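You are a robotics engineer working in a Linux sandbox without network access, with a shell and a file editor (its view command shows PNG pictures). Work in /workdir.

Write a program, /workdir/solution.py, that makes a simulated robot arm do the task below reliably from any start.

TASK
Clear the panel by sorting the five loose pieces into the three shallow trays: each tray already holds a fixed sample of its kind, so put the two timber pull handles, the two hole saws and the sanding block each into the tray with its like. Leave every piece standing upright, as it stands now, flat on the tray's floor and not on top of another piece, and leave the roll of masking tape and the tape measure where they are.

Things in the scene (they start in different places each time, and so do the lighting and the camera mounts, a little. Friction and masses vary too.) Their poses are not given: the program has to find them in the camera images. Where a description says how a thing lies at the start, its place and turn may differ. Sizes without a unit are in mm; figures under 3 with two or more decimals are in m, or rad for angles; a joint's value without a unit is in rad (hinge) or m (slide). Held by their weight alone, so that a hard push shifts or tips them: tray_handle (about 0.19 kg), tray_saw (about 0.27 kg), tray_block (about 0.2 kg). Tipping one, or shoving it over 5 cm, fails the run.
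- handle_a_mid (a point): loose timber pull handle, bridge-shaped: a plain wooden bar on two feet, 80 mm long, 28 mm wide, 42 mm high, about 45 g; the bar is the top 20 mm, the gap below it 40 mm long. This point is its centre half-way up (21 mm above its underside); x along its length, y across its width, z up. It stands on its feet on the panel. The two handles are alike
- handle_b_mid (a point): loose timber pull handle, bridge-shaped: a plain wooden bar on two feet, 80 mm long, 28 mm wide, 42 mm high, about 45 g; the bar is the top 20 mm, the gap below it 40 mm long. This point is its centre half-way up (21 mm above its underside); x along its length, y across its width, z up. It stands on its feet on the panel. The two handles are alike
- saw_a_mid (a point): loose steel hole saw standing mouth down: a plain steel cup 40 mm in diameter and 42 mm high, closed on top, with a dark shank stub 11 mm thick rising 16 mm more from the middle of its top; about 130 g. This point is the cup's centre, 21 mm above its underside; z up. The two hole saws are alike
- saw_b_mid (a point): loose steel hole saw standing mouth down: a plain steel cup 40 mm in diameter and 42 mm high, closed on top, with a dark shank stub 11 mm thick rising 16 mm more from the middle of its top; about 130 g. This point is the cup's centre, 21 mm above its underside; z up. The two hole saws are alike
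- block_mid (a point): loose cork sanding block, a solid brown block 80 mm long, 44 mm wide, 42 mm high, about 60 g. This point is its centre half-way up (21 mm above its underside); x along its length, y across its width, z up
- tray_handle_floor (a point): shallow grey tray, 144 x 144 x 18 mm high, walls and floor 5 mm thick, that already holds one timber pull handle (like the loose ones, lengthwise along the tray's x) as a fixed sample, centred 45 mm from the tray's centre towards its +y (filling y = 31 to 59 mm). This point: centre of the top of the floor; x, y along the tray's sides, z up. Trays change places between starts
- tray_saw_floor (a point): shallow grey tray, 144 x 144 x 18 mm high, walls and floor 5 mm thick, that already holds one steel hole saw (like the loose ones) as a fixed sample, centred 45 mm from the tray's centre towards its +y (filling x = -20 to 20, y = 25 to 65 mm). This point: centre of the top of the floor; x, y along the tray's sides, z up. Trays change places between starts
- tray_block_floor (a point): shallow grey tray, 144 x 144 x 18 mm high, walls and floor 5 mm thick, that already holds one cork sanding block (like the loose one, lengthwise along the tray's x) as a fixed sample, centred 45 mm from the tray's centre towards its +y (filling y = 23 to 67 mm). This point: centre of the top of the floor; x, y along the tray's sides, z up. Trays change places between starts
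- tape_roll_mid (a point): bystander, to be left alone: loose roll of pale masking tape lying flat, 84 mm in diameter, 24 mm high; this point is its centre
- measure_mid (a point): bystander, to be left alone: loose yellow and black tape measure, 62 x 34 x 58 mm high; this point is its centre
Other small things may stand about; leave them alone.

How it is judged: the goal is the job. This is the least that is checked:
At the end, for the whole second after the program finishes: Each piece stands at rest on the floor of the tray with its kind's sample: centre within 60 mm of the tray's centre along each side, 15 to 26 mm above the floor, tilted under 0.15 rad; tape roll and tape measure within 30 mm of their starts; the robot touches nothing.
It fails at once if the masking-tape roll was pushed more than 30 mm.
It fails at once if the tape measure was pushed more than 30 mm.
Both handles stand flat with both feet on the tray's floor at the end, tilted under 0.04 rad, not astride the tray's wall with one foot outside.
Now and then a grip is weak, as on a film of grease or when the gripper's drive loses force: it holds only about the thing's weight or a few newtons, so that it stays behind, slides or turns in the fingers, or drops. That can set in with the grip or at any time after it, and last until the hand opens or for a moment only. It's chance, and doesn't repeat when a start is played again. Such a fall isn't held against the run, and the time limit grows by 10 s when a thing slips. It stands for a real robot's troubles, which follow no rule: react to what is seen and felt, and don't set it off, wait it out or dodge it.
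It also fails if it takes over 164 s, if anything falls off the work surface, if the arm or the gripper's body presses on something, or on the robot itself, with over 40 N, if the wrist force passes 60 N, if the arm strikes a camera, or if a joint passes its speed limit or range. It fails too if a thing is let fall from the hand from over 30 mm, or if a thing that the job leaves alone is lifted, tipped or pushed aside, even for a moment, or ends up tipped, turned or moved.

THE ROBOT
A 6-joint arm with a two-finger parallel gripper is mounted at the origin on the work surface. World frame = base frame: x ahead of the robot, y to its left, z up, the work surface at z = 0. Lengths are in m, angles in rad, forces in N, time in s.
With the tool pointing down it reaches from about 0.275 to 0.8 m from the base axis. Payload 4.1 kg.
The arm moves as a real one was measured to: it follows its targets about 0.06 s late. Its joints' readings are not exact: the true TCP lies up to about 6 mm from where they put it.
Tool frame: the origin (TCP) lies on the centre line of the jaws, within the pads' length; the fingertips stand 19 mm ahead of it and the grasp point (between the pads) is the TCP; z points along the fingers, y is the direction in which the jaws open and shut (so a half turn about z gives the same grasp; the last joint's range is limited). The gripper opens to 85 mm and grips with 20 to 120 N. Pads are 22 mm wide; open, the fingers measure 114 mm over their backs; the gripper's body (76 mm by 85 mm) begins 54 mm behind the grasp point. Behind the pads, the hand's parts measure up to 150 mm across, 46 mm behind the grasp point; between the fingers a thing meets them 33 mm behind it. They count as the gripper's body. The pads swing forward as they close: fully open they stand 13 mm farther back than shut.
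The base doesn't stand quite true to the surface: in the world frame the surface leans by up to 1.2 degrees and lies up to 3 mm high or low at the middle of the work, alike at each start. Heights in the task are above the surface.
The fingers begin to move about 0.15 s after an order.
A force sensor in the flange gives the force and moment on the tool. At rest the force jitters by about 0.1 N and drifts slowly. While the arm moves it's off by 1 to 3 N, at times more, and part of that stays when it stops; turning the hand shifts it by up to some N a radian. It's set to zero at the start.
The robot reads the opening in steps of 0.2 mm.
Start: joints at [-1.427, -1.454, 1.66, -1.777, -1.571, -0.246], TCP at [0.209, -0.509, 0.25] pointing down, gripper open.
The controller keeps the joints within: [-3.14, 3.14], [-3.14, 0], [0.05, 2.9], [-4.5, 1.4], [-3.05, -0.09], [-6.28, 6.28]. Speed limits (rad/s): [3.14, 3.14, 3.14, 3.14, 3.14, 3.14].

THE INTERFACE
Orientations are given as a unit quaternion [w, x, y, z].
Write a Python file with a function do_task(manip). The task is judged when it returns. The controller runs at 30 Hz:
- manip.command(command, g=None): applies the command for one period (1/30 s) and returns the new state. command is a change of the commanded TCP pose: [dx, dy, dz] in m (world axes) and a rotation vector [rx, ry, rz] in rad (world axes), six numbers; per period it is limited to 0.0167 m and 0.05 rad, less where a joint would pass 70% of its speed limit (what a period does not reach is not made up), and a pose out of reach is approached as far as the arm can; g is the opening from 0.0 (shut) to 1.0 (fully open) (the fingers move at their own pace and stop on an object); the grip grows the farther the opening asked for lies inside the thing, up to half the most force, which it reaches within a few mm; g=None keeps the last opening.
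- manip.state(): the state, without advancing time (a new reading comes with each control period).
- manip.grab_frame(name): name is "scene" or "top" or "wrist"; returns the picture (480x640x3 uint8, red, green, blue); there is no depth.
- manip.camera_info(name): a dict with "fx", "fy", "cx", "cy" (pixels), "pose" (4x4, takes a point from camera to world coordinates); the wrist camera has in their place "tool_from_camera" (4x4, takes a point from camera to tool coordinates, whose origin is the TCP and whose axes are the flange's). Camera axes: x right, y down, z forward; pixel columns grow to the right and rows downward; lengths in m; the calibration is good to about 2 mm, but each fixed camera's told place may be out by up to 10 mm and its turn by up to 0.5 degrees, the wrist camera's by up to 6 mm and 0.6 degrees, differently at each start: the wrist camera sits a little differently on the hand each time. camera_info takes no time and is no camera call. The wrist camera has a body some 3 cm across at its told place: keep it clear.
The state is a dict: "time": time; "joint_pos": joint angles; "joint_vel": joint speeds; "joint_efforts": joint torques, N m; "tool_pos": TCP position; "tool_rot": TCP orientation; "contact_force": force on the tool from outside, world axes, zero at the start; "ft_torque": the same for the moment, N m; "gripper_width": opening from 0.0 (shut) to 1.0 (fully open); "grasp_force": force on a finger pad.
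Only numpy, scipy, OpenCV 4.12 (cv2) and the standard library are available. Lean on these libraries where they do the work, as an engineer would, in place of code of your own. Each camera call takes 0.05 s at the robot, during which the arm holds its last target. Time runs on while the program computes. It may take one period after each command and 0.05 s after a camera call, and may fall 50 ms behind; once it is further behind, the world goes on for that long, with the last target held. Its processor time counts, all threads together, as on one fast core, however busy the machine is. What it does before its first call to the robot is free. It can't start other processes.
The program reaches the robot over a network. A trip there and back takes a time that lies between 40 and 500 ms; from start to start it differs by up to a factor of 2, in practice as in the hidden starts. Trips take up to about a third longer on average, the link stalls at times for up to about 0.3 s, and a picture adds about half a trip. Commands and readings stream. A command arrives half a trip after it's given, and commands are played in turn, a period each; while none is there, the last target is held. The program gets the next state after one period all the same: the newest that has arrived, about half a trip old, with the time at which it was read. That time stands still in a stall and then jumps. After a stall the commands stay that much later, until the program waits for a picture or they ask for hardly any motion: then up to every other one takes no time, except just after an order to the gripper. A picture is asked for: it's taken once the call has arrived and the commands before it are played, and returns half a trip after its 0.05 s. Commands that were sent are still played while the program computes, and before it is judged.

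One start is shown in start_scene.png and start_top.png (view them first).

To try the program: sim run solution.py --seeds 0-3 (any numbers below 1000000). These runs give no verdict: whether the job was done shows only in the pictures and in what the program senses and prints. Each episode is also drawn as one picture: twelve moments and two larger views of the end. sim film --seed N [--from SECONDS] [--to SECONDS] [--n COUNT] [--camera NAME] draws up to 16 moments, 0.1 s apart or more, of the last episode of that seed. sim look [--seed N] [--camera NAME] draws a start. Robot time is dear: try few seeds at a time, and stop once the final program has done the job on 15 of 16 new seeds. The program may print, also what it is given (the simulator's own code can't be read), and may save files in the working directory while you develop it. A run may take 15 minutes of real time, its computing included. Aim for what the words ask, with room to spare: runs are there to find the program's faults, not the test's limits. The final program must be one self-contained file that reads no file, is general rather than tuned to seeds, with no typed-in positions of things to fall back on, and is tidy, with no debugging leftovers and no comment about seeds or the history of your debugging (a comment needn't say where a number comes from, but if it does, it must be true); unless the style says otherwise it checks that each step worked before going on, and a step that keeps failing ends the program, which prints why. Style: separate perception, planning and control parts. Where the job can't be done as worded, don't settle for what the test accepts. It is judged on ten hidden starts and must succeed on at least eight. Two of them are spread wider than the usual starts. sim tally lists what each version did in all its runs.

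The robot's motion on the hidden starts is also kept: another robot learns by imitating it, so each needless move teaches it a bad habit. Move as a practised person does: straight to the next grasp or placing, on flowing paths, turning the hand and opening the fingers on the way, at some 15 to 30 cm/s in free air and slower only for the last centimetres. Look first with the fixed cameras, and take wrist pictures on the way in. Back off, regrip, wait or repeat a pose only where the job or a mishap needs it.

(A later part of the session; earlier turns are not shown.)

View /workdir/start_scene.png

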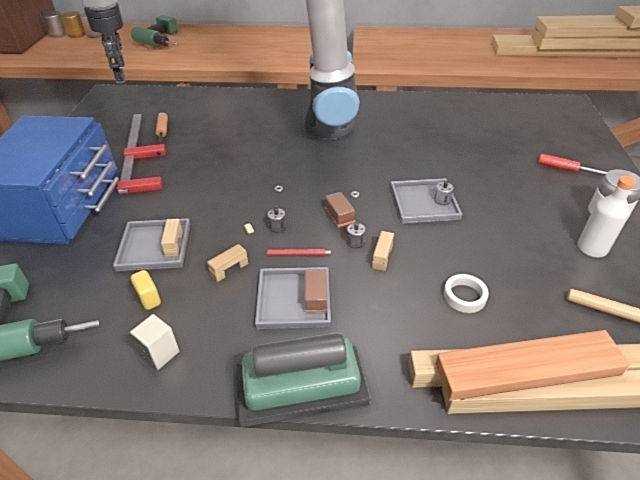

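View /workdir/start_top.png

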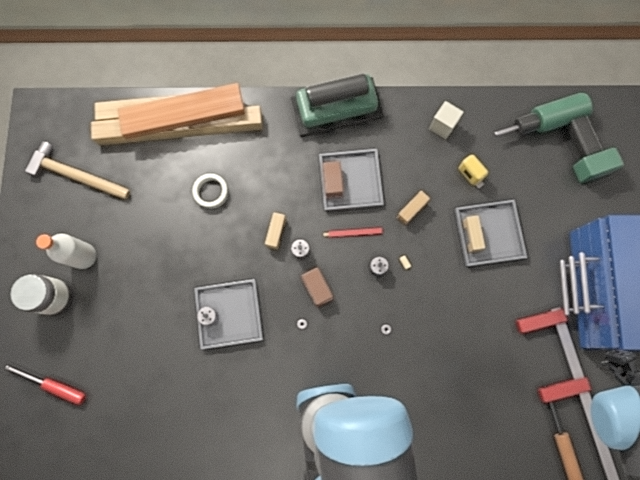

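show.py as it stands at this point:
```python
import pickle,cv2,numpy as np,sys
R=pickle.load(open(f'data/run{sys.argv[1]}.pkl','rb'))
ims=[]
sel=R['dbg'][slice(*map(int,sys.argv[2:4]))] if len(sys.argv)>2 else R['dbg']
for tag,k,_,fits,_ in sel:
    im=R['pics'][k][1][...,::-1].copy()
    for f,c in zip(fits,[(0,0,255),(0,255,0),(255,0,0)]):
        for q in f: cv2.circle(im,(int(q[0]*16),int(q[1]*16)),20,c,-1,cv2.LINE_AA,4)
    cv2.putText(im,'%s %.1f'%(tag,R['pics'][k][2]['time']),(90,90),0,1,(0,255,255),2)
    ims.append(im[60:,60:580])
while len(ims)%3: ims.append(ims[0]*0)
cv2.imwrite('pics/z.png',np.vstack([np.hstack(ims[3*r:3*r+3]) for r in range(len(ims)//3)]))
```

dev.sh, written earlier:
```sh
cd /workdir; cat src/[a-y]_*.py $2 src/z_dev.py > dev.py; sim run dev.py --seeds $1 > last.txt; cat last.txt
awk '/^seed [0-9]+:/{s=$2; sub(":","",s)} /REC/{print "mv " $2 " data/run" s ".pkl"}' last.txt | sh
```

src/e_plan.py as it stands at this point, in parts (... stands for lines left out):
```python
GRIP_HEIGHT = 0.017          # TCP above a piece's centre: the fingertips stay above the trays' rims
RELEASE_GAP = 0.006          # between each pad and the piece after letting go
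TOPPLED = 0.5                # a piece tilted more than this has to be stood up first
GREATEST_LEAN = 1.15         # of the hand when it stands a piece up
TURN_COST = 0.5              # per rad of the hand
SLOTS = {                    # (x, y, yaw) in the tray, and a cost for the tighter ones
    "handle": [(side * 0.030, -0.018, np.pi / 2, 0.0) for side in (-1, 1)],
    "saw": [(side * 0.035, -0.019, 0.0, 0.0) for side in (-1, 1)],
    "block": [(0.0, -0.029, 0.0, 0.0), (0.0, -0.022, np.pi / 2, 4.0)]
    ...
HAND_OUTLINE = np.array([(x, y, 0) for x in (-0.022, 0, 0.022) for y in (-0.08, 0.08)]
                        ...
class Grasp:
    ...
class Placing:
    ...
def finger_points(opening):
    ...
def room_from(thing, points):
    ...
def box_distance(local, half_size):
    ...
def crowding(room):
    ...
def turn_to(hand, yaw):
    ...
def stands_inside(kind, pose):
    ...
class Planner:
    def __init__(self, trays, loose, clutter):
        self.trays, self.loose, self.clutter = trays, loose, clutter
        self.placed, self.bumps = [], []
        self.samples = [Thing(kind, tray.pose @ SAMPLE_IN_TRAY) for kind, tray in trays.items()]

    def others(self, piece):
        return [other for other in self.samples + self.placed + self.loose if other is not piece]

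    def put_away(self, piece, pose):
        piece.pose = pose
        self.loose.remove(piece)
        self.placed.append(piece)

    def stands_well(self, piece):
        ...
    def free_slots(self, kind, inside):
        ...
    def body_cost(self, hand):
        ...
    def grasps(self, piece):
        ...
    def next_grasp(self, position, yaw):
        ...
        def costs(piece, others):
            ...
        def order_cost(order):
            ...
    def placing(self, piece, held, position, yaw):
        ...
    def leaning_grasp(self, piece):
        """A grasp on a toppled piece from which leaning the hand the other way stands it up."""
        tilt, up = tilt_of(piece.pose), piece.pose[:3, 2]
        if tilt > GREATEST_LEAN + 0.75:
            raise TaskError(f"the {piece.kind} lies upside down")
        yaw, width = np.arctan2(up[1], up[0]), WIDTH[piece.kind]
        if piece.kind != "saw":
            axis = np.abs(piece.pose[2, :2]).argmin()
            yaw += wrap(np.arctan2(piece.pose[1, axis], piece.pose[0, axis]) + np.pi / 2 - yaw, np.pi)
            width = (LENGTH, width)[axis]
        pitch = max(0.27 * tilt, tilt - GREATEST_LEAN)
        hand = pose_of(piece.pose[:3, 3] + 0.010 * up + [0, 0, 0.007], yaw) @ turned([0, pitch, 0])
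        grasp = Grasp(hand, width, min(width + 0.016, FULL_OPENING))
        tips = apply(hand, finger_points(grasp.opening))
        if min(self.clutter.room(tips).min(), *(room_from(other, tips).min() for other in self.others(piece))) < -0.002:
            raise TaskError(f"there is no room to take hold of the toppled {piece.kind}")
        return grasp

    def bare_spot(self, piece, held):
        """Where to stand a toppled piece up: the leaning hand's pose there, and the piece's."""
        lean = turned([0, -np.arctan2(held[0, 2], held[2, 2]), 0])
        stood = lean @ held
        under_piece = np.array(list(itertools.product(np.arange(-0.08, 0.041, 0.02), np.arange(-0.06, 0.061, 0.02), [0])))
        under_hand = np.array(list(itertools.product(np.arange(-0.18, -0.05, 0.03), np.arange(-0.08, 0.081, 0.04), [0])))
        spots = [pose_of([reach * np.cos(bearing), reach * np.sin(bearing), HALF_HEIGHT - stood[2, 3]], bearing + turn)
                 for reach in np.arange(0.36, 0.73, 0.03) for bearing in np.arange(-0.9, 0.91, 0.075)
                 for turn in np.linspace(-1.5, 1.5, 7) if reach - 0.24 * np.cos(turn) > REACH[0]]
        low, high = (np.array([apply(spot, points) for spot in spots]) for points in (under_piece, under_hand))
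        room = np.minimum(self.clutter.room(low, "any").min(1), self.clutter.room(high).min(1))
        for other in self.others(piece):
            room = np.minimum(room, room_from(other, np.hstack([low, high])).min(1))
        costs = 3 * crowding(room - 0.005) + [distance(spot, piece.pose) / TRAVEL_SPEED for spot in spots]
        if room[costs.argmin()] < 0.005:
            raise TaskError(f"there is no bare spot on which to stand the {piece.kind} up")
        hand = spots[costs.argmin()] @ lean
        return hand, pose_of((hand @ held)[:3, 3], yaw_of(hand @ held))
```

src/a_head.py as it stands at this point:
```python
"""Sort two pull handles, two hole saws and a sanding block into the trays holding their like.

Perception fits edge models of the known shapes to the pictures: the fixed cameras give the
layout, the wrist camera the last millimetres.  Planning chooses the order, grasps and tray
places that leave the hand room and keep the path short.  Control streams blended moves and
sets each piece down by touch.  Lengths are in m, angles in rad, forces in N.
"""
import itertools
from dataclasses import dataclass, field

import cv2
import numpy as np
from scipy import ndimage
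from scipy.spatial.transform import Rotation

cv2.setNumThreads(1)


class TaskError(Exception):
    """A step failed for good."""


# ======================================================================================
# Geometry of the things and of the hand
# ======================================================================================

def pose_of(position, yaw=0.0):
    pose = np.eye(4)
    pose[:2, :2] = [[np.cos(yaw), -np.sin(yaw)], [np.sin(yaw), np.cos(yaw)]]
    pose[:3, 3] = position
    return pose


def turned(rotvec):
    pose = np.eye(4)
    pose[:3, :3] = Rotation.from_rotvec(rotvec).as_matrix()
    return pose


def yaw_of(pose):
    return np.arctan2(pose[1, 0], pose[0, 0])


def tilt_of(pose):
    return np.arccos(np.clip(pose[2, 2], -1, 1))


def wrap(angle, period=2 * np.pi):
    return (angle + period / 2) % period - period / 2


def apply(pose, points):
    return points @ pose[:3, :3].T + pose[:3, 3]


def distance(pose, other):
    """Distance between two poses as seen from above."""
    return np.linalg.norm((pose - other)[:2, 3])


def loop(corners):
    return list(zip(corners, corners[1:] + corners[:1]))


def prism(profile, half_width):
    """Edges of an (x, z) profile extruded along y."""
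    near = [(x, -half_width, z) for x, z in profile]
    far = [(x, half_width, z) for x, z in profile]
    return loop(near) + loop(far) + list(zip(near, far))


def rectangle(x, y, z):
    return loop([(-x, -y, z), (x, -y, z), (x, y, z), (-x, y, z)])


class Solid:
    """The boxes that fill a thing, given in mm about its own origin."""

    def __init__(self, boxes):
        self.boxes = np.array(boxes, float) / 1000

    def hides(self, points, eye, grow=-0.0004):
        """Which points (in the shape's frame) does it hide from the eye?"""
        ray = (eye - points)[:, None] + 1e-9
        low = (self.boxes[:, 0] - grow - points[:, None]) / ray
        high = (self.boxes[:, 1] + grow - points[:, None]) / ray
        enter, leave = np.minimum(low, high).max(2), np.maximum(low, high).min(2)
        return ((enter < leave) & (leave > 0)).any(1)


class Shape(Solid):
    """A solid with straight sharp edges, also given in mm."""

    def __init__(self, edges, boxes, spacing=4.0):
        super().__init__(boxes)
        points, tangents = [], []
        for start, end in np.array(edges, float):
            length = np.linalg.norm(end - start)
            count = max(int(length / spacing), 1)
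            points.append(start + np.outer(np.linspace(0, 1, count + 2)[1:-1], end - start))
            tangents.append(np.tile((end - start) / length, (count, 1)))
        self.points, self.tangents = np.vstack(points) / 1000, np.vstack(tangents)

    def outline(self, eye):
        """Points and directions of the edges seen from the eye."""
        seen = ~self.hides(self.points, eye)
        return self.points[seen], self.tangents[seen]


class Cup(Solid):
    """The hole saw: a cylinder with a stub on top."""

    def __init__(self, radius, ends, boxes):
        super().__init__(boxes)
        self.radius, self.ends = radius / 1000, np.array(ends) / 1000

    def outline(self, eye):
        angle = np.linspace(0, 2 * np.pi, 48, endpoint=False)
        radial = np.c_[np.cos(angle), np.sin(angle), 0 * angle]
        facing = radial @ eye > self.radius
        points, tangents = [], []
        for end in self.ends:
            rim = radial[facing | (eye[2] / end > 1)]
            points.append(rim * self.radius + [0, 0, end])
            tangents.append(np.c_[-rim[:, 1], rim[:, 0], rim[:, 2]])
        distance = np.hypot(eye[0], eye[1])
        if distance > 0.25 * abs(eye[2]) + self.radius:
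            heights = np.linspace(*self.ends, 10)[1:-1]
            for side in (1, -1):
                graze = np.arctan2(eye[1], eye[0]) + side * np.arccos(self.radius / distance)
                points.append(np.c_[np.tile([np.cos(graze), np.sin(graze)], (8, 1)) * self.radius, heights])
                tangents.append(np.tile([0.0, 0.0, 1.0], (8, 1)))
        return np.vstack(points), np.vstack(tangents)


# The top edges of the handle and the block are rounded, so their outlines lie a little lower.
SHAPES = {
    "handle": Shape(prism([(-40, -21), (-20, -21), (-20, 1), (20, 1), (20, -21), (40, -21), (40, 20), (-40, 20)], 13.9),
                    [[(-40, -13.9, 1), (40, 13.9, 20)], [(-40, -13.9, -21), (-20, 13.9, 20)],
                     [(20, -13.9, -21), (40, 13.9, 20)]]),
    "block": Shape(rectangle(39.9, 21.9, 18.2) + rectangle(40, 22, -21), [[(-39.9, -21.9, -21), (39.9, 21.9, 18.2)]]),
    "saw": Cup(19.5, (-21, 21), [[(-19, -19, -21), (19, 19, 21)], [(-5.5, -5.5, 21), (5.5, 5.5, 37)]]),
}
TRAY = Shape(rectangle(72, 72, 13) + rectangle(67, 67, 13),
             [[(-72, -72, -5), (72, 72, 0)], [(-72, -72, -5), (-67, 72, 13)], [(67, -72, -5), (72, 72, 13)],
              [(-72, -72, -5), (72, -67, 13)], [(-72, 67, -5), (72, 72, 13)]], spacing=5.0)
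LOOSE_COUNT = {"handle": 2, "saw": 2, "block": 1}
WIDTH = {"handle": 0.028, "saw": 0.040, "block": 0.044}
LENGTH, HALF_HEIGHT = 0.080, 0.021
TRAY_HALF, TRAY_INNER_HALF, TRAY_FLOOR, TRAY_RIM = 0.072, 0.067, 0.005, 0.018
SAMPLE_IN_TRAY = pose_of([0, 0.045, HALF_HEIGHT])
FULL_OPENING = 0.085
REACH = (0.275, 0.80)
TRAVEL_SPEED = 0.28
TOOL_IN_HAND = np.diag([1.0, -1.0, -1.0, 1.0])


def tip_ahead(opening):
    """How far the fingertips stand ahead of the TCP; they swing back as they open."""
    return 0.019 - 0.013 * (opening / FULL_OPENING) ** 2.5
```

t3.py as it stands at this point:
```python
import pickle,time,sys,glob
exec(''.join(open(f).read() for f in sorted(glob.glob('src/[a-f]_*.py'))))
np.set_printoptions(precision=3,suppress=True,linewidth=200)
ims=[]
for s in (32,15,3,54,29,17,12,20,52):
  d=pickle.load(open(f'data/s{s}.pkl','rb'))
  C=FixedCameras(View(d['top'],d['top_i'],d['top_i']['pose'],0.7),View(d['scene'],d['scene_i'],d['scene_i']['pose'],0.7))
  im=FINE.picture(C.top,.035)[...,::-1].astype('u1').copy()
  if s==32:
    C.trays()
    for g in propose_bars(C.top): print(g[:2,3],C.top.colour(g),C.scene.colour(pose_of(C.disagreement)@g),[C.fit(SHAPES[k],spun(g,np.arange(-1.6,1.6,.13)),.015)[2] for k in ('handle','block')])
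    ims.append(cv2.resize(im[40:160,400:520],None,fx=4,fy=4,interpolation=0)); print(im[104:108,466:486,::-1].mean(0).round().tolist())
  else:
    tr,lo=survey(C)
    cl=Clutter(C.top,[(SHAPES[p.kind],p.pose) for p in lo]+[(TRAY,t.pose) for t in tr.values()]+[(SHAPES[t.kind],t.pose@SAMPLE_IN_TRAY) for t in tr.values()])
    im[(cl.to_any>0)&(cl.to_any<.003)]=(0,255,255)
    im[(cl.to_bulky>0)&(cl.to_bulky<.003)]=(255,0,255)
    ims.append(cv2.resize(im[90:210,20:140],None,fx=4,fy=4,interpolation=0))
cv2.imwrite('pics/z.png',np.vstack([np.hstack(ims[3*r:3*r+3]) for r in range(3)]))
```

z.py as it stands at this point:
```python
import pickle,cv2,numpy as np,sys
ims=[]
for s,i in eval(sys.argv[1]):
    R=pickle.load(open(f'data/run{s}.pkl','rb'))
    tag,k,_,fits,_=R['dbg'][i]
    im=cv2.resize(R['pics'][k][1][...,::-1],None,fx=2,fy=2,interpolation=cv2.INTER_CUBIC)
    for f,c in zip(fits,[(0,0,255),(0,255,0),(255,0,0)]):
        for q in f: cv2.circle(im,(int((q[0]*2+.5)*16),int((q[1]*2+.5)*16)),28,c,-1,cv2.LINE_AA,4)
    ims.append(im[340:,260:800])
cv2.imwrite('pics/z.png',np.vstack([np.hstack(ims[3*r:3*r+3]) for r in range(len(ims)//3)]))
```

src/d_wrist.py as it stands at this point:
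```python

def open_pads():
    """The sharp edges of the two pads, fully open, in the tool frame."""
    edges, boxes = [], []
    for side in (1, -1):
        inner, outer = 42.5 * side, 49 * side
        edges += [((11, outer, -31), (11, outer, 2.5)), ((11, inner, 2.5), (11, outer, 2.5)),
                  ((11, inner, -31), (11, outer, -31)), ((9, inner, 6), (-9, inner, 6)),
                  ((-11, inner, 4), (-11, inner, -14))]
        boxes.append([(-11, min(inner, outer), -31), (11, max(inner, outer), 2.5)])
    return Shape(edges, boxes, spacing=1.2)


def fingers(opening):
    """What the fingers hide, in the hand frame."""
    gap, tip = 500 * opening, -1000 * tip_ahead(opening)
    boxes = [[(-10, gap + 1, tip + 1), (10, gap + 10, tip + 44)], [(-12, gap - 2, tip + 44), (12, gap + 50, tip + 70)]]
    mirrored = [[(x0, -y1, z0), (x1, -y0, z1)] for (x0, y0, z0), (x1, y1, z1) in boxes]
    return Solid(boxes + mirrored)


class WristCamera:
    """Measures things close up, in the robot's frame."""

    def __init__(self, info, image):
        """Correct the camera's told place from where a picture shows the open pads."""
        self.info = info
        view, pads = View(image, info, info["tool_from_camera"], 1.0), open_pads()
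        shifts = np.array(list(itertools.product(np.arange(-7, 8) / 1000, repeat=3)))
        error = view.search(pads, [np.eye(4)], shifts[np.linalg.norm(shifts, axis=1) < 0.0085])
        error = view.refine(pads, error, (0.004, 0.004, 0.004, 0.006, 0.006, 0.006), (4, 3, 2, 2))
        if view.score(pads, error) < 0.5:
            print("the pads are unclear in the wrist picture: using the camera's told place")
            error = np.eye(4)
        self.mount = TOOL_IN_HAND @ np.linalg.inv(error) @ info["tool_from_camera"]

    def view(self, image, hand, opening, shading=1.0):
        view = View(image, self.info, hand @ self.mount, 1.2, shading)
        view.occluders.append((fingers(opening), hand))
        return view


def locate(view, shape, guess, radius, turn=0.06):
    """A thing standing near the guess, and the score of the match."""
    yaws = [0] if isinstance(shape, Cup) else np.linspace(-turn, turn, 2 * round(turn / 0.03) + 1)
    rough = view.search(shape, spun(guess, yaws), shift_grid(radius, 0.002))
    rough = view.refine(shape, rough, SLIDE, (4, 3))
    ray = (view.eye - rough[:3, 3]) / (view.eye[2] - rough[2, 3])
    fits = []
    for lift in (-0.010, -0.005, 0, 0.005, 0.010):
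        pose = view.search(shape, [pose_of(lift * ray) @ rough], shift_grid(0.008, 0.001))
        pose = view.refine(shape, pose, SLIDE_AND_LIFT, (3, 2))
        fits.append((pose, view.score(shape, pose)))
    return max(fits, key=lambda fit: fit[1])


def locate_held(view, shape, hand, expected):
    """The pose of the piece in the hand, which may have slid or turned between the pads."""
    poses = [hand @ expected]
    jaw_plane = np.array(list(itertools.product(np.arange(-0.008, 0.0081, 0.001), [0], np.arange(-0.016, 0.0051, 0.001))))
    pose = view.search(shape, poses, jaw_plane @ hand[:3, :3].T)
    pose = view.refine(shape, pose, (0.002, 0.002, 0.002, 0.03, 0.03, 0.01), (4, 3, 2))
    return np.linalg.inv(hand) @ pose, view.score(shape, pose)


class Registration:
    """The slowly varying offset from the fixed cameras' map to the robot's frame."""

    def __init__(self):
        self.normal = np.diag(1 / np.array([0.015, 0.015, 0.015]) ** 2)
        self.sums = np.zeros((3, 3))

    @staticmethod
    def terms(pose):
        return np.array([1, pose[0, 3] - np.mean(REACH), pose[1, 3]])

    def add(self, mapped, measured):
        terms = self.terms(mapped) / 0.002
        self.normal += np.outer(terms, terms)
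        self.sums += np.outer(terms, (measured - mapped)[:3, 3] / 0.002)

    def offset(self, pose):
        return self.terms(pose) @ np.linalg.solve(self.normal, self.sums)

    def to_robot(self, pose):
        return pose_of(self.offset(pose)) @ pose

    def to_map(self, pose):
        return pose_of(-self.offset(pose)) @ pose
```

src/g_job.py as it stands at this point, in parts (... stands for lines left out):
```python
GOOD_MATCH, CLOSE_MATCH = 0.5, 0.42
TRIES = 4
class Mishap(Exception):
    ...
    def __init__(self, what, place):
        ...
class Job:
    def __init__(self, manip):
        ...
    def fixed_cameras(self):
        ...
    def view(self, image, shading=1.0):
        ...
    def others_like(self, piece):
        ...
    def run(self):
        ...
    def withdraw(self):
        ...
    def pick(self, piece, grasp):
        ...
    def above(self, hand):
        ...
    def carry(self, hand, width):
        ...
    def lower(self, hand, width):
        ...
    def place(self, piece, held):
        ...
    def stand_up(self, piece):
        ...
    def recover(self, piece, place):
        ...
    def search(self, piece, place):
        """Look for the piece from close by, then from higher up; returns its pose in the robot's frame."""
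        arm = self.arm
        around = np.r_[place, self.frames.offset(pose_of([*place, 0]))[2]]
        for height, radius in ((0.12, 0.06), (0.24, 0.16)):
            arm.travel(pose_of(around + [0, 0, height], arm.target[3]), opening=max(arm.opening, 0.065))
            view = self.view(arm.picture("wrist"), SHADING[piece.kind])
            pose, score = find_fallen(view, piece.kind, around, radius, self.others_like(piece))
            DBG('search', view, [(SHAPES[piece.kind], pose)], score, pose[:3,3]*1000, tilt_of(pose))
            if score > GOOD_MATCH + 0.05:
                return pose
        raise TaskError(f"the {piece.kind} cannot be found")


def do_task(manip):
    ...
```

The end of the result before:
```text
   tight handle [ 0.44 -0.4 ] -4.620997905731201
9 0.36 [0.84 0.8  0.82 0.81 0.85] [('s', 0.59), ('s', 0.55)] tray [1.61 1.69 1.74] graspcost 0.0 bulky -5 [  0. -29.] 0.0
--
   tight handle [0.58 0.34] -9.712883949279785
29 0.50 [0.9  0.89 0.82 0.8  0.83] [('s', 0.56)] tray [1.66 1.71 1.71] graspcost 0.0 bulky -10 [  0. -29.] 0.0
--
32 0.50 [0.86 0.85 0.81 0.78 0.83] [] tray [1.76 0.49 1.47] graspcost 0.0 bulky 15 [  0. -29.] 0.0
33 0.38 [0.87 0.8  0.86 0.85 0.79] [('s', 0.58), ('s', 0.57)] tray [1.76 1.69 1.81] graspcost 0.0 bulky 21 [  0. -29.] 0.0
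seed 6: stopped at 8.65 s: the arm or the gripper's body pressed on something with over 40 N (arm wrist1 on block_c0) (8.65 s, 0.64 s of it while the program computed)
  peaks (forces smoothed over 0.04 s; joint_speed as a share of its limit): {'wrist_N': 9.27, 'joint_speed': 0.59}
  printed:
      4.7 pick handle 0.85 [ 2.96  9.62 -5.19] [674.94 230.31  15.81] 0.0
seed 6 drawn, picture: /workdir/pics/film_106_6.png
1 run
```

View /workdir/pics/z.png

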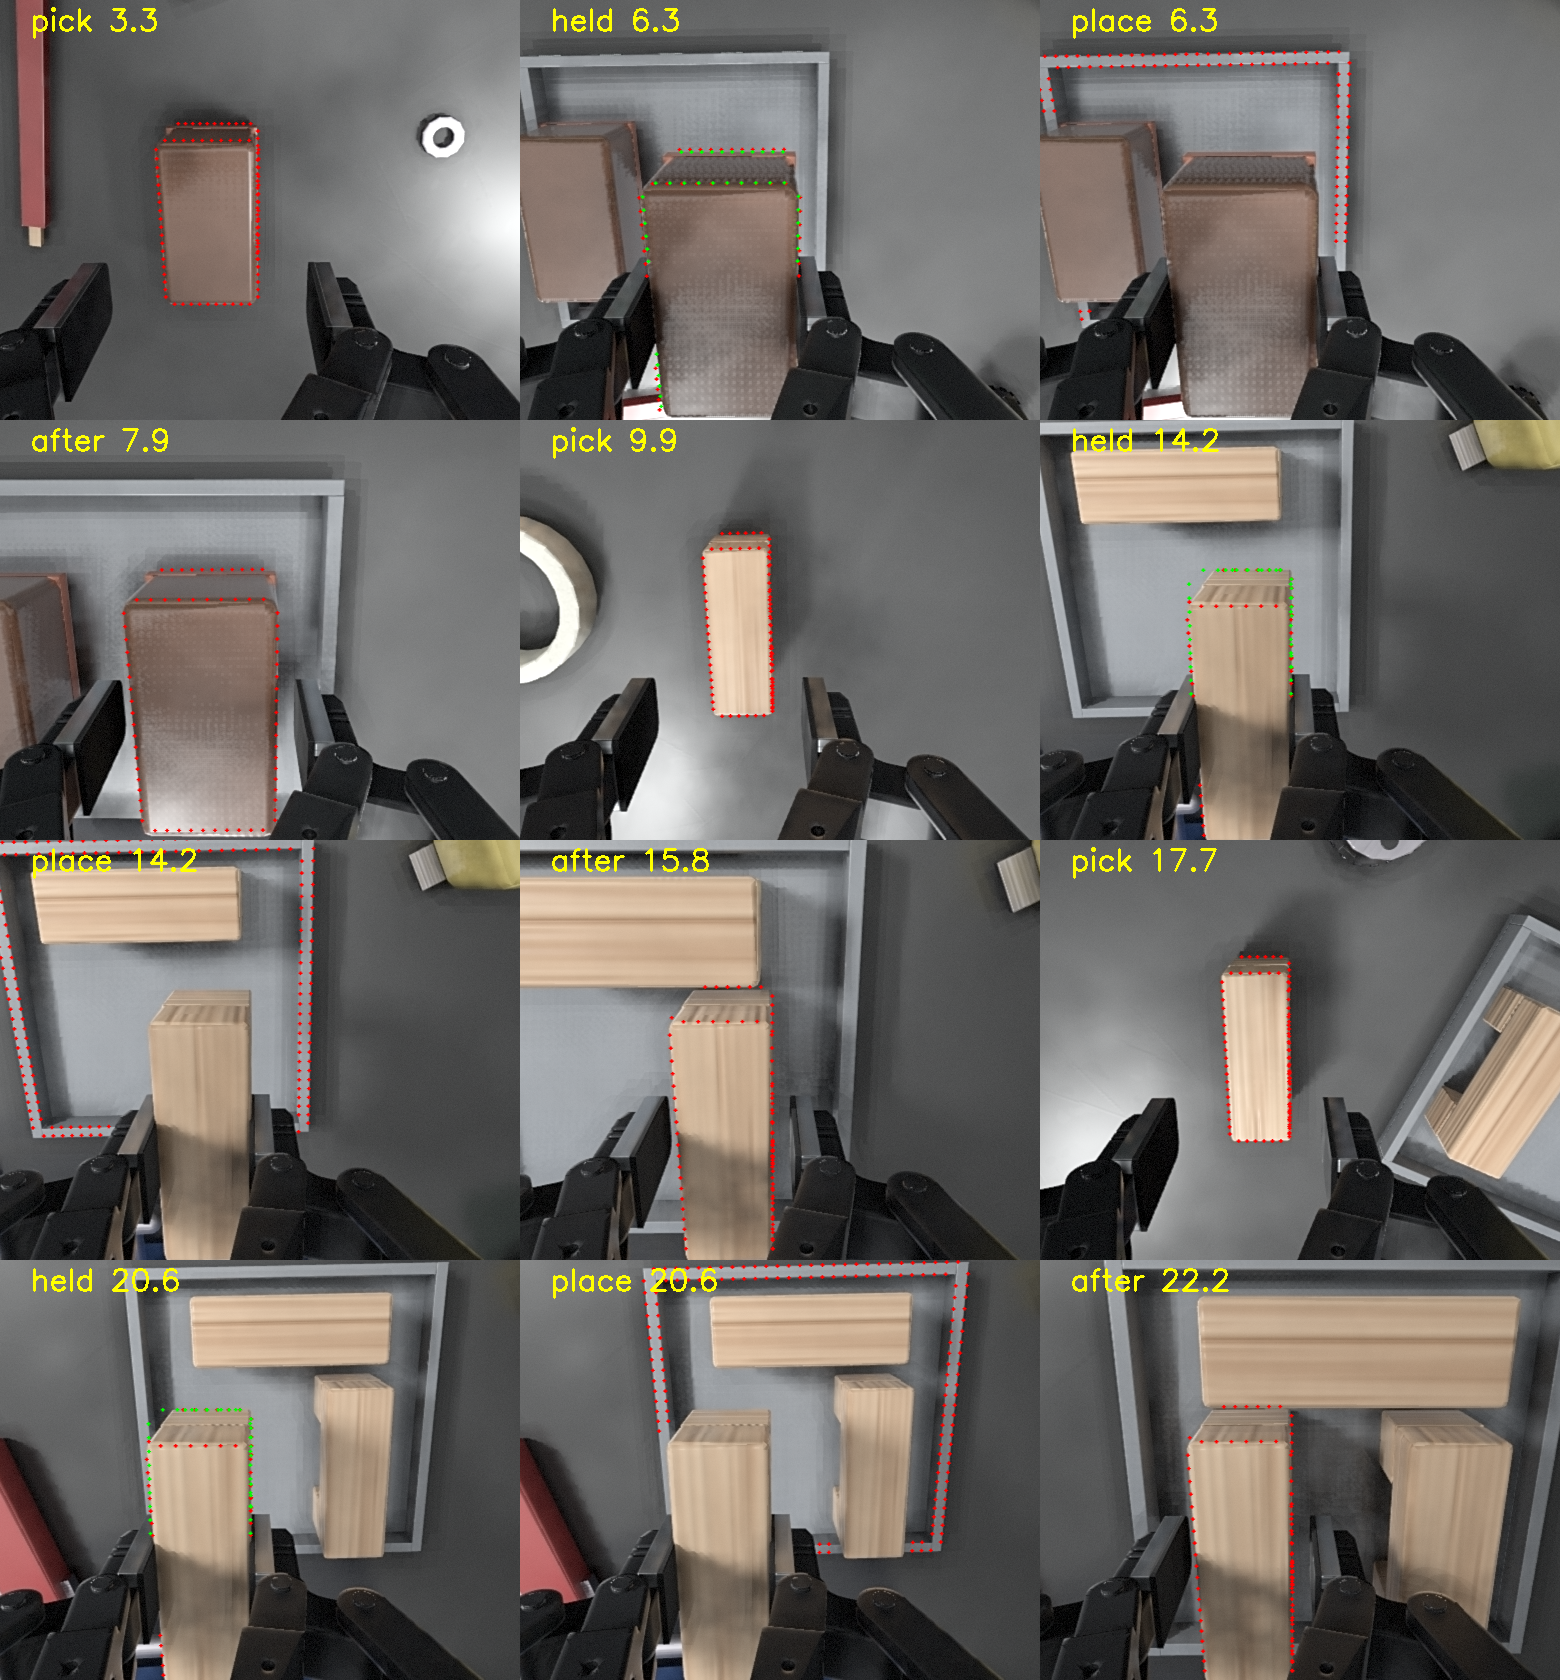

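```bash
cd /workdir; python3 - <<'E'
p='/workdir/src/e_plan.py';s=open(p).read()
a=s.index("        spots = [pose_of([reach");b=s.index("        low, high =")
s=s[:a]+'''        # The hand leans sideways or outwards: leaning towards the base would swing the wrist down.
        spots = [pose_of([reach * np.cos(bearing), reach * np.sin(bearing), HALF_HEIGHT - stood[2, 3]], bearing + turn)
                 for reach in np.arange(0.33, 0.67, 0.025) for bearing in np.arange(-0.9, 0.91, 0.06)
                 for turn in (-2.5, -2.1, -1.7, 1.7, 2.1, 2.5) if reach - 0.24 * np.cos(turn) < REACH[1] - 0.07]
'''+s[b:]
s=s.replace('''        for other in self.others(piece):
            room =''','''        wrists = np.array([apply(spot, np.array([-0.23, 0, 0])) for spot in spots])
        room = np.minimum(room, self.clutter.room(wrists, "bulky") - 0.12)
        for other in self.others(piece):
            room =''')
open(p,'w').write(s)
E
rm data/run6.pkl; sh dev.sh 6 topple.py; python3 show.py 6 0 12; sim film --seed 6 --from 5 --to 24 --n 12
```

```text
seed 6: stopped at 34.43 s: the program stopped with an error, or used up its computing time (34.43 s, 2.32 s of it while the program computed)
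  peaks (forces smoothed over 0.04 s; joint_speed as a share of its limit): {'wrist_N': 14.94, 'joint_speed': 0.4}
  printed:
    Traceback (most recent call last):
      File "/workdir/dev.py", line 1267, in do_task
        try: _do(_Rec(m))
             ~~~^^^^^^^^^
      File "/workdir/dev.py", line 1221, in do_task
        job.run()
        ~~~~~~~^^
      File "/workdir/dev.py", line 1243, in run
        self.stand_up(piece); print('stood',arm.gap)
        ~~~~~~~~~~~~~^^^^^^^
      File "/workdir/dev.py", line 1188, in stand_up
        hand, stood = self.planner.bare_spot(piece, self.pick(piece, grasp))
                                                    ~~~~~~~~~^^^^^^^^^^^^^^
      File "/workdir/dev.py", line 1119, in pick
        raise Mishap("not seen where it was expected", guess[:3, 3])
    program.Mishap: not seen where it was expected
      4.5 pick handle 0.84 [ 2.98  9.63 -5.23] [674.95 230.32  15.77] 0.0
    laid True 0.002202579020036736
     11.9 search 0.9 [627.74  80.87  10.94] 1.57
     15.3 pick handle 0.82 [-0.53 -1.59 -0.03] [627.2   79.27  10.93] 0.0
    stood 0.0036933749296177536
     24.2 pick saw 0.66 [-0.53 -2.74  1.53] [501.06 273.18  17.45] 0.0
    laid True 0.00020975959107592118
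     31.5 search 0.54 [407.96 209.44  16.67] 1.55
     33.4 search 0.68 [407.47 207.43  21.62] 1.5
     34.4 pick saw 0.38 [ 2.3  -3.02  0.36] [409.77 204.39  21.99] 0.0
    REC /workdir/data/r_927642.pkl
seed 6 drawn, picture: /workdir/pics/film_107_6.png
1 run
picture: /workdir/pics/part_0_6.png
```

View /workdir/pics/z.png

View /workdir/pics/part_0_6.png

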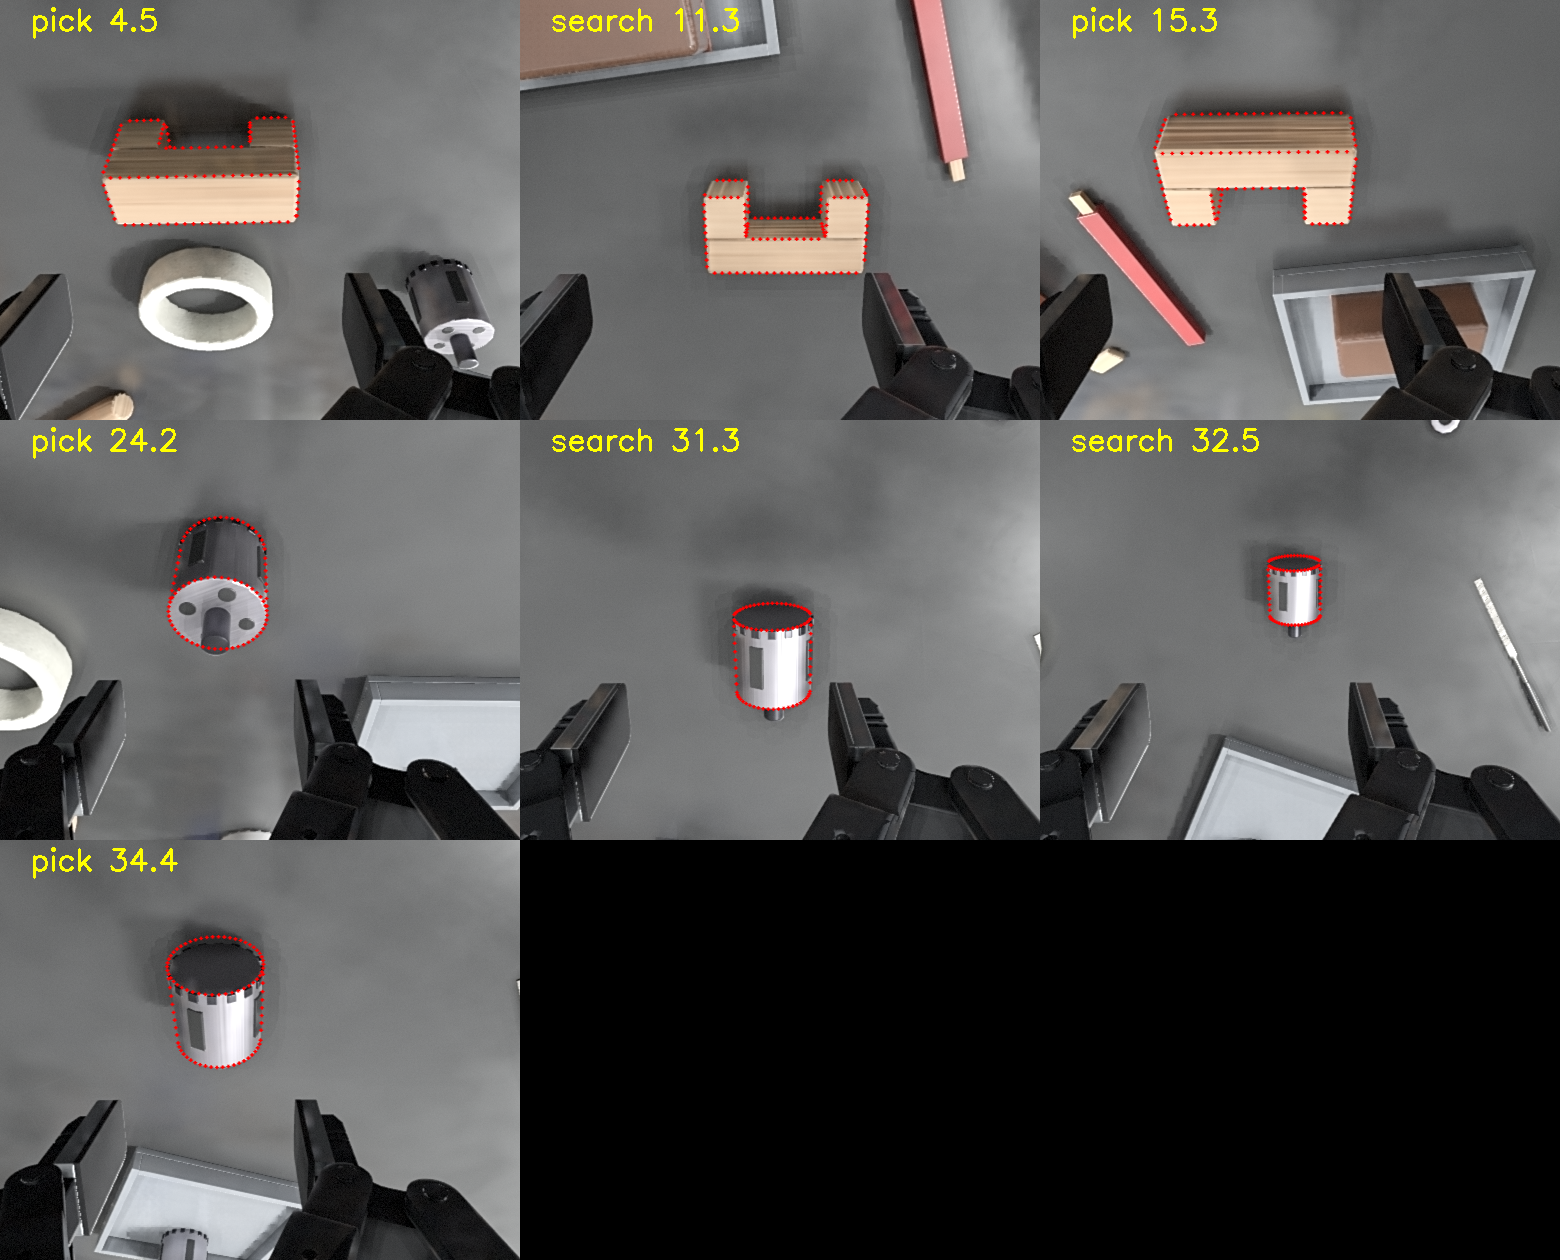

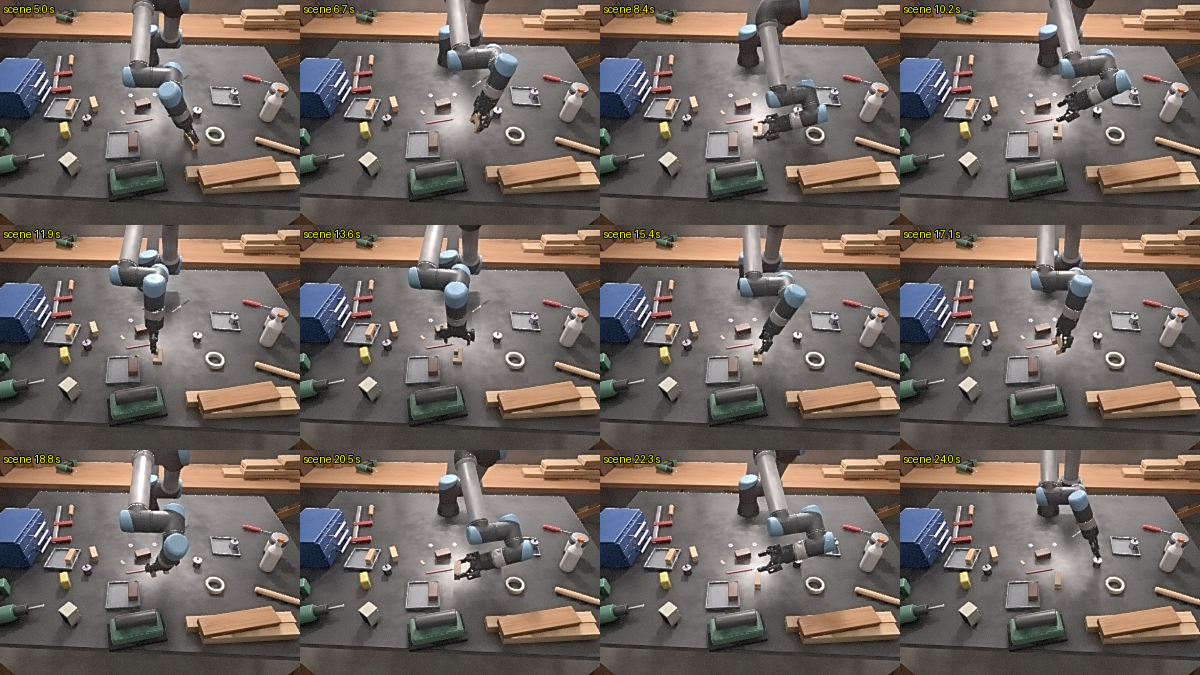

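```bash
cd /workdir; python3 - <<'E'
p='/workdir/src/a_head.py';s=open(p).read()
a=s.index("class Cup(");b=s.index("# The top edges")
s=s[:a]+'''def cylinder_outline(radius, ends, count, eye):
    """Points and directions of the rims and flanks of an upright cylinder that the eye sees."""
    angle = np.linspace(0, 2 * np.pi, count, endpoint=False)
    radial = np.c_[np.cos(angle), np.sin(angle), 0 * angle]
    points, tangents = [], []
    for end, side in zip(ends, (-1, 1)):
        rim = radial[(radial @ eye > radius) | (side * (eye[2] - end) > 0)]
        points.append(rim * radius + [0, 0, end])
        tangents.append(np.c_[-rim[:, 1], rim[:, 0], rim[:, 2]])
    off_axis = np.hypot(eye[0], eye[1])
    if off_axis > 0.25 * abs(eye[2]) + radius:
        heights = np.arange(ends[0] + 0.003, ends[1] - 0.001, 0.004)
        for side in (1, -1):
            graze = np.arctan2(eye[1], eye[0]) + side * np.arccos(radius / off_axis)
            points.append(np.outer(heights, [0, 0, 1]) + [radius * np.cos(graze), radius * np.sin(graze), 0])
            tangents.append(np.tile([0.0, 0.0, 1.0], (len(heights), 1)))
    return np.vstack(points), np.vstack(tangents)


class Saw(Solid):
    """A cup with a stub on top; the stub's edges can be made out only from close by."""

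    def __init__(self):
        super().__init__([[(-19, -19, -21), (19, 19, 21)], [(-5.5, -5.5, 21), (5.5, 5.5, 37)]])
        self.cup = Solid([[(-18, -18, -21), (18, 18, 21)]])

    def outline(self, eye):
        points, tangents = cylinder_outline(0.0195, (-0.021, 0.021), 48, eye)
        if np.linalg.norm(eye) > 0.5:
            return points, tangents
        stub, along = cylinder_outline(0.0055, (0.021, 0.037), 14, eye)
        seen = ~self.cup.hides(stub, eye)
        return np.vstack([points, stub[seen]]), np.vstack([tangents, along[seen]])


'''+s[b:]
import re
s=re.sub(r'"saw": Cup\(.*\n','"saw": Saw(),\n',s)
open(p,'w').write(s)
p='/workdir/src/d_wrist.py';s=open(p).read()
s=s.replace("yaws = [0] if isinstance(shape, Cup) else [","yaws = [")
open(p,'w').write(s)
E
cp data/run6.pkl data/top6.pkl
cat > t4.py <<'E'
import pickle,time,sys,glob,re
exec(''.join(open(f).read() for f in sorted(glob.glob('src/[a-f]_*.py'))))
np.set_printoptions(precision=2,suppress=True,linewidth=220)
def hand_of(s):
    t=pose_of(s['tool_pos']); t[:3,:3]=Rotation.from_quat(s['tool_rot'],scalar_first=True).as_matrix(); return t@TOOL_IN_HAND
def view(R,i,kind):
    tag,k,vp,_,poses=R['dbg'][i]; st=R['pics'][k][2]
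    v=View(R['pics'][k][1],R['info']['wrist'],vp,1.2,SHADING[kind]); v.occluders.append((fingers(st['gripper_width']*.085),hand_of(st))); return v,poses[0]
R=pickle.load(open('data/top6.pkl','rb'))
for i,kind in ((1,'handle'),(4,'saw'),(5,'saw'),(6,'saw')):
    v,p=view(R,i,kind); t=time.process_time(); q,sc=find_fallen(v,kind,np.r_[p[:2,3]+.02,-.005],.06,[]); print(kind,sc,q[:3,2],q[:3,3]*1000,time.process_time()-t)
T={};F={};Z=[]
for s in (10,11,17,54,55):
    R=pickle.load(open(f'data/run{s}.pkl','rb'))
    for i in range(0,20,4):
        w=R['pics'][R['dbg'][i+1][1]][2]['gripper_width']*.085; kind=min(WIDTH,key=lambda k:abs(WIDTH[k]-.0012-w))
        for k in WIDTH:
            v,p=view(R,i,k); q,sc=find_fallen(v,k,np.r_[p[:2,3]+[.013,-.021],p[2,3]-.021],.06 if k==kind else .04,[])
            if k==kind:
                T.setdefault(k,[]).append((sc,tilt_of(q),np.linalg.norm((q-p)[:3,3])*1000))
                if k=='saw': q,sc=locate(v,SHAPES[k],p,.03,.005); Z.append([sc,*(q-p)[:3,3]*1000])
            else: F.setdefault(k+' on '+kind,[]).append(sc)
for k in T: print(k,np.array(T[k]).T)
for k in F: print(k,np.array(F[k]))
print(np.array(Z).T)
E
OMP_NUM_THREADS=1 python3 t4.py
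```

```text
handle 0.8975550532341003 [0.01 1.   0.  ] [627.74  80.89  10.92] 0.559915959
saw 0.4210936725139618 [-0.95 -0.26  0.17] [410.67 217.5   19.7 ] 0.33935002599999997
saw 0.47869232296943665 [-0.95 -0.28  0.1 ] [413.26 209.88  39.65] 0.31965247600000013
saw 0.4508399963378906 [-0.35  0.94 -0.02] [408.55 208.84  17.63] 0.4973361500000002
saw [[0.77 0.79 0.79 0.78 0.77 0.76 0.77 0.76 0.77 0.7 ]
 [0.04 0.04 0.04 0.03 0.08 0.02 0.04 0.06 0.04 0.07]
 [3.65 5.77 2.91 5.59 3.15 0.48 6.57 3.32 1.17 1.69]]
block [[0.85 0.88 0.86 0.86 0.84]
 [0.   0.03 0.02 0.02 0.  ]
 [0.07 0.95 0.25 0.87 0.38]]
handle [[0.92 0.91 0.95 0.93 0.95 0.94 0.9  0.93 0.9  0.94]
 [0.01 0.02 0.02 0.21 0.02 0.01 0.01 0.02 0.18 0.02]
 [1.92 0.28 0.6  5.42 1.57 0.27 0.53 3.34 4.13 1.23]]
handle on saw [0.25 0.19 0.41 0.1  0.18 0.34 0.14 0.54 0.43 0.15]
block on saw [0.31 0.19 0.4  0.25 0.11 0.28 0.13 0.38 0.24 0.12]
handle on block [0.66 0.71 0.66 0.67 0.67]
saw on block [0.67 0.67 0.67 0.61 0.67]
saw on handle [0.54 0.49 0.52 0.48 0.48 0.54 0.49 0.5  0.5  0.49]
block on handle [0.59 0.61 0.6  0.6  0.59 0.59 0.57 0.6  0.57 0.6 ]
[[ 0.73  0.71  0.76  0.78  0.72  0.76  0.7   0.73  0.71  0.68]
 [ 0.07  0.05  0.07 -0.75  0.05  0.33  0.08 -0.02  0.08  0.21]
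 [ 0.3   0.35 -0.28  0.2   0.06 -0.03  0.13 -0.41  0.01 -0.04]
 [-0.43 -0.59  0.76  2.05 -0.12  1.03 -0.09  1.23  0.12 -0.33]]
```

```bash
cd /workdir; python3 - <<'E'
p='/workdir/src/d_wrist.py';s=open(p).read()
a=s.index("def find_fallen(");b=s.index("class Registration")
s=s[:a]+'''def find_fallen(view, kind, places):
    """The likeliest pose of a piece that may lie any way up at one of the places, and its score."""
    shape, vague = SHAPES[kind], copy.copy(view)
    vague.direction = cv2.GaussianBlur(view.direction, (0, 0), 2.5)
    centre = places.mean(0)

    def settle(pose, leans, freedom):
        starts = [start for lean in leans for start in spun(pose @ turned(lean), [-0.08, 0, 0.08])]
        pose = view.refine(shape, view.search(shape, starts, shift_grid(0.006, 0.0015)), freedom, (6, 4, 3, 2))
        return pose, view.score(shape, pose)

    fits = []
    for (rest, yaw_range), lift in itertools.product(RESTS[kind], (0.003, 0.020)):
        for first in range(0, yaw_range, 90):
            yaws = np.radians(np.arange(first, min(first + 90, yaw_range), 10))
            rough = vague.search(shape, spun(pose_of(centre + [0, 0, lift]) @ rest, yaws), places - centre)
            fits.append(settle(rough, [(0, 0, 0)], SLIDE_AND_LIFT))
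    fits.sort(key=lambda fit: 0.05 * tilt_of(fit[0]) / np.pi - fit[1])
    leans = [(0, 0, 0)] + [size * np.array(axis) for size in (-0.3, -0.15, 0.15, 0.3) for axis in ((1, 0, 0), (0, 1, 0))]
    leaning = max((settle(pose, [lean], TUMBLE) for pose, _ in fits[:2] for lean in leans), key=lambda fit: fit[1])
    return leaning if leaning[1] > fits[0][1] + 0.07 else fits[0]


'''+s[b:]
open(p,'w').write(s)
p='/workdir/src/g_job.py';s=open(p).read()
s=s.replace('''            pose, score = find_fallen(view, piece.kind, around, radius, self.others_like(piece))
''','''            places = around + shift_grid(radius, 0.004)
            places = places[self.planner.room_beside(piece, places - offset) > 0.006]
            pose, score = find_fallen(view, piece.kind, places) if len(places) else (None, 0.0)
''').replace('''        around = np.r_[place, self.frames.offset(pose_of([*place, 0]))[2]]
''','''        offset = self.frames.offset(pose_of([*place, 0]))
        around = np.r_[place, offset[2]]
''').replace("score > GOOD_MATCH + 0.05","score > GOOD_MATCH")
open(p,'w').write(s)
p='/workdir/src/e_plan.py';s=open(p).read()
s=s.replace('''    def put_away(''','''    def room_beside(self, piece, points):
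        """Distance from points to anything that stands on the panel, other than the piece and the trays."""
        return np.min([self.clutter.room(points)] + [room_from(other, points) for other in self.others(piece)], axis=0)

    def put_away(''')
s=s.replace("min(self.clutter.room(tips).min(), *(room_from(other, tips).min() for other in self.others(piece))) <","self.room_beside(piece, tips).min() <")
a=s.index("        room = np.minimum(self.clutter.room(low");b=s.index("        costs = 3 *")
s=s[:a]+'''        wrists = np.array([apply(spot, np.array([-0.23, 0, 0])) for spot in spots])
        room = np.min([self.clutter.room(low, "any").min(1), self.room_beside(piece, np.hstack([low, high])).min(1),
                       self.clutter.room(wrists, "bulky") - 0.12], axis=0)
'''+s[b:]
open(p,'w').write(s)
p='/workdir/t4.py';s=open(p).read()
s=s.replace("np.r_[p[:2,3]+.02,-.005],.06,[])","np.r_[p[:2,3]+.02,-.005]+shift_grid(.06,.004))").replace("p[2,3]-.021],.06 if k==kind else .04,[])","p[2,3]-.021]+shift_grid(.06,.004))").replace("for k in WIDTH:\n","for k in [kind]:\n")
s=s.replace("time.process_time()-t)","time.process_time()-t); im=v.image[...,::-1].copy(); [cv2.circle(im,tuple(x.astype(int).tolist()),1,(0,0,255),-1) for x in v.outline(SHAPES[kind],q)[1]]; ims.append(cv2.resize(im[150:390,200:440],None,fx=2,fy=2))").replace("R=pickle.load(open('data/top6","ims=[];R=pickle.load(open('data/top6").replace("T={}","cv2.imwrite('pics/z.png',np.hstack(ims[1:]));T={}")
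s=s.replace("            if k==kind:","            pl=np.r_[p[:2,3]+[.0,.0],p[2,3]-.021]+shift_grid(.085,.004); pl=pl[np.linalg.norm(pl[:,:2]-p[:2,3],axis=1)>.06]; F.setdefault(k,[]).append(find_fallen(v,k,pl)[1])\n            if k==kind:")
open(p,'w').write(s)
E
OMP_NUM_THREADS=1 python3 t4.py
```

View /workdir/pics/z.png

```text
handle 0.8950939178466797 [0.01 1.   0.  ] [627.77  80.34  12.13] 0.5232913619999999
saw 0.5040186643600464 [-0.36  0.93  0.  ] [408.01 209.8   16.11] 0.41535807800000013
saw 0.6104745268821716 [-0.35  0.93 -0.09] [408.17 205.49  27.42] 0.35983826399999996
saw 0.4539288282394409 [-0.35  0.94  0.  ] [408.31 209.75  16.78] 0.4052343260000002
saw [[0.72 0.79 0.8  0.77 0.8  0.78 0.76 0.73 0.8  0.83]
 [0.   0.04 0.03 0.   0.3  0.05 0.06 0.   0.05 0.3 ]
 [1.48 3.52 3.8  3.91 8.29 1.09 4.23 0.99 2.75 9.7 ]]
block [[0.85 0.89 0.84 0.84 0.84]
 [0.   0.03 0.   0.   0.  ]
 [0.   0.78 0.09 0.83 0.3 ]]
handle [[0.92 0.91 0.94 0.92 0.95 0.93 0.9  0.92 0.92 0.93]
 [0.   0.   0.   0.   0.   0.   0.   0.   0.   0.  ]
 [1.02 1.26 1.28 0.2  0.87 0.24 0.63 2.29 0.24 0.23]]
saw [0.06 0.64 0.46 0.4  0.17 0.42 0.49 0.57 0.6  0.43]
block [0.39 0.65 0.3  0.58 0.4 ]
handle [0.62 0.65 0.5  0.46 0.44 0.63 0.44 0.6  0.27 0.42]
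[[ 0.73  0.71  0.76  0.78  0.72  0.76  0.7   0.73  0.71  0.68]
 [ 0.07  0.05  0.07 -0.75  0.05  0.33  0.08 -0.02  0.08  0.21]
 [ 0.3   0.35 -0.28  0.2   0.06 -0.03  0.13 -0.41  0.01 -0.04]
 [-0.43 -0.59  0.76  2.05 -0.12  1.03 -0.09  1.23  0.12 -0.33]]
```

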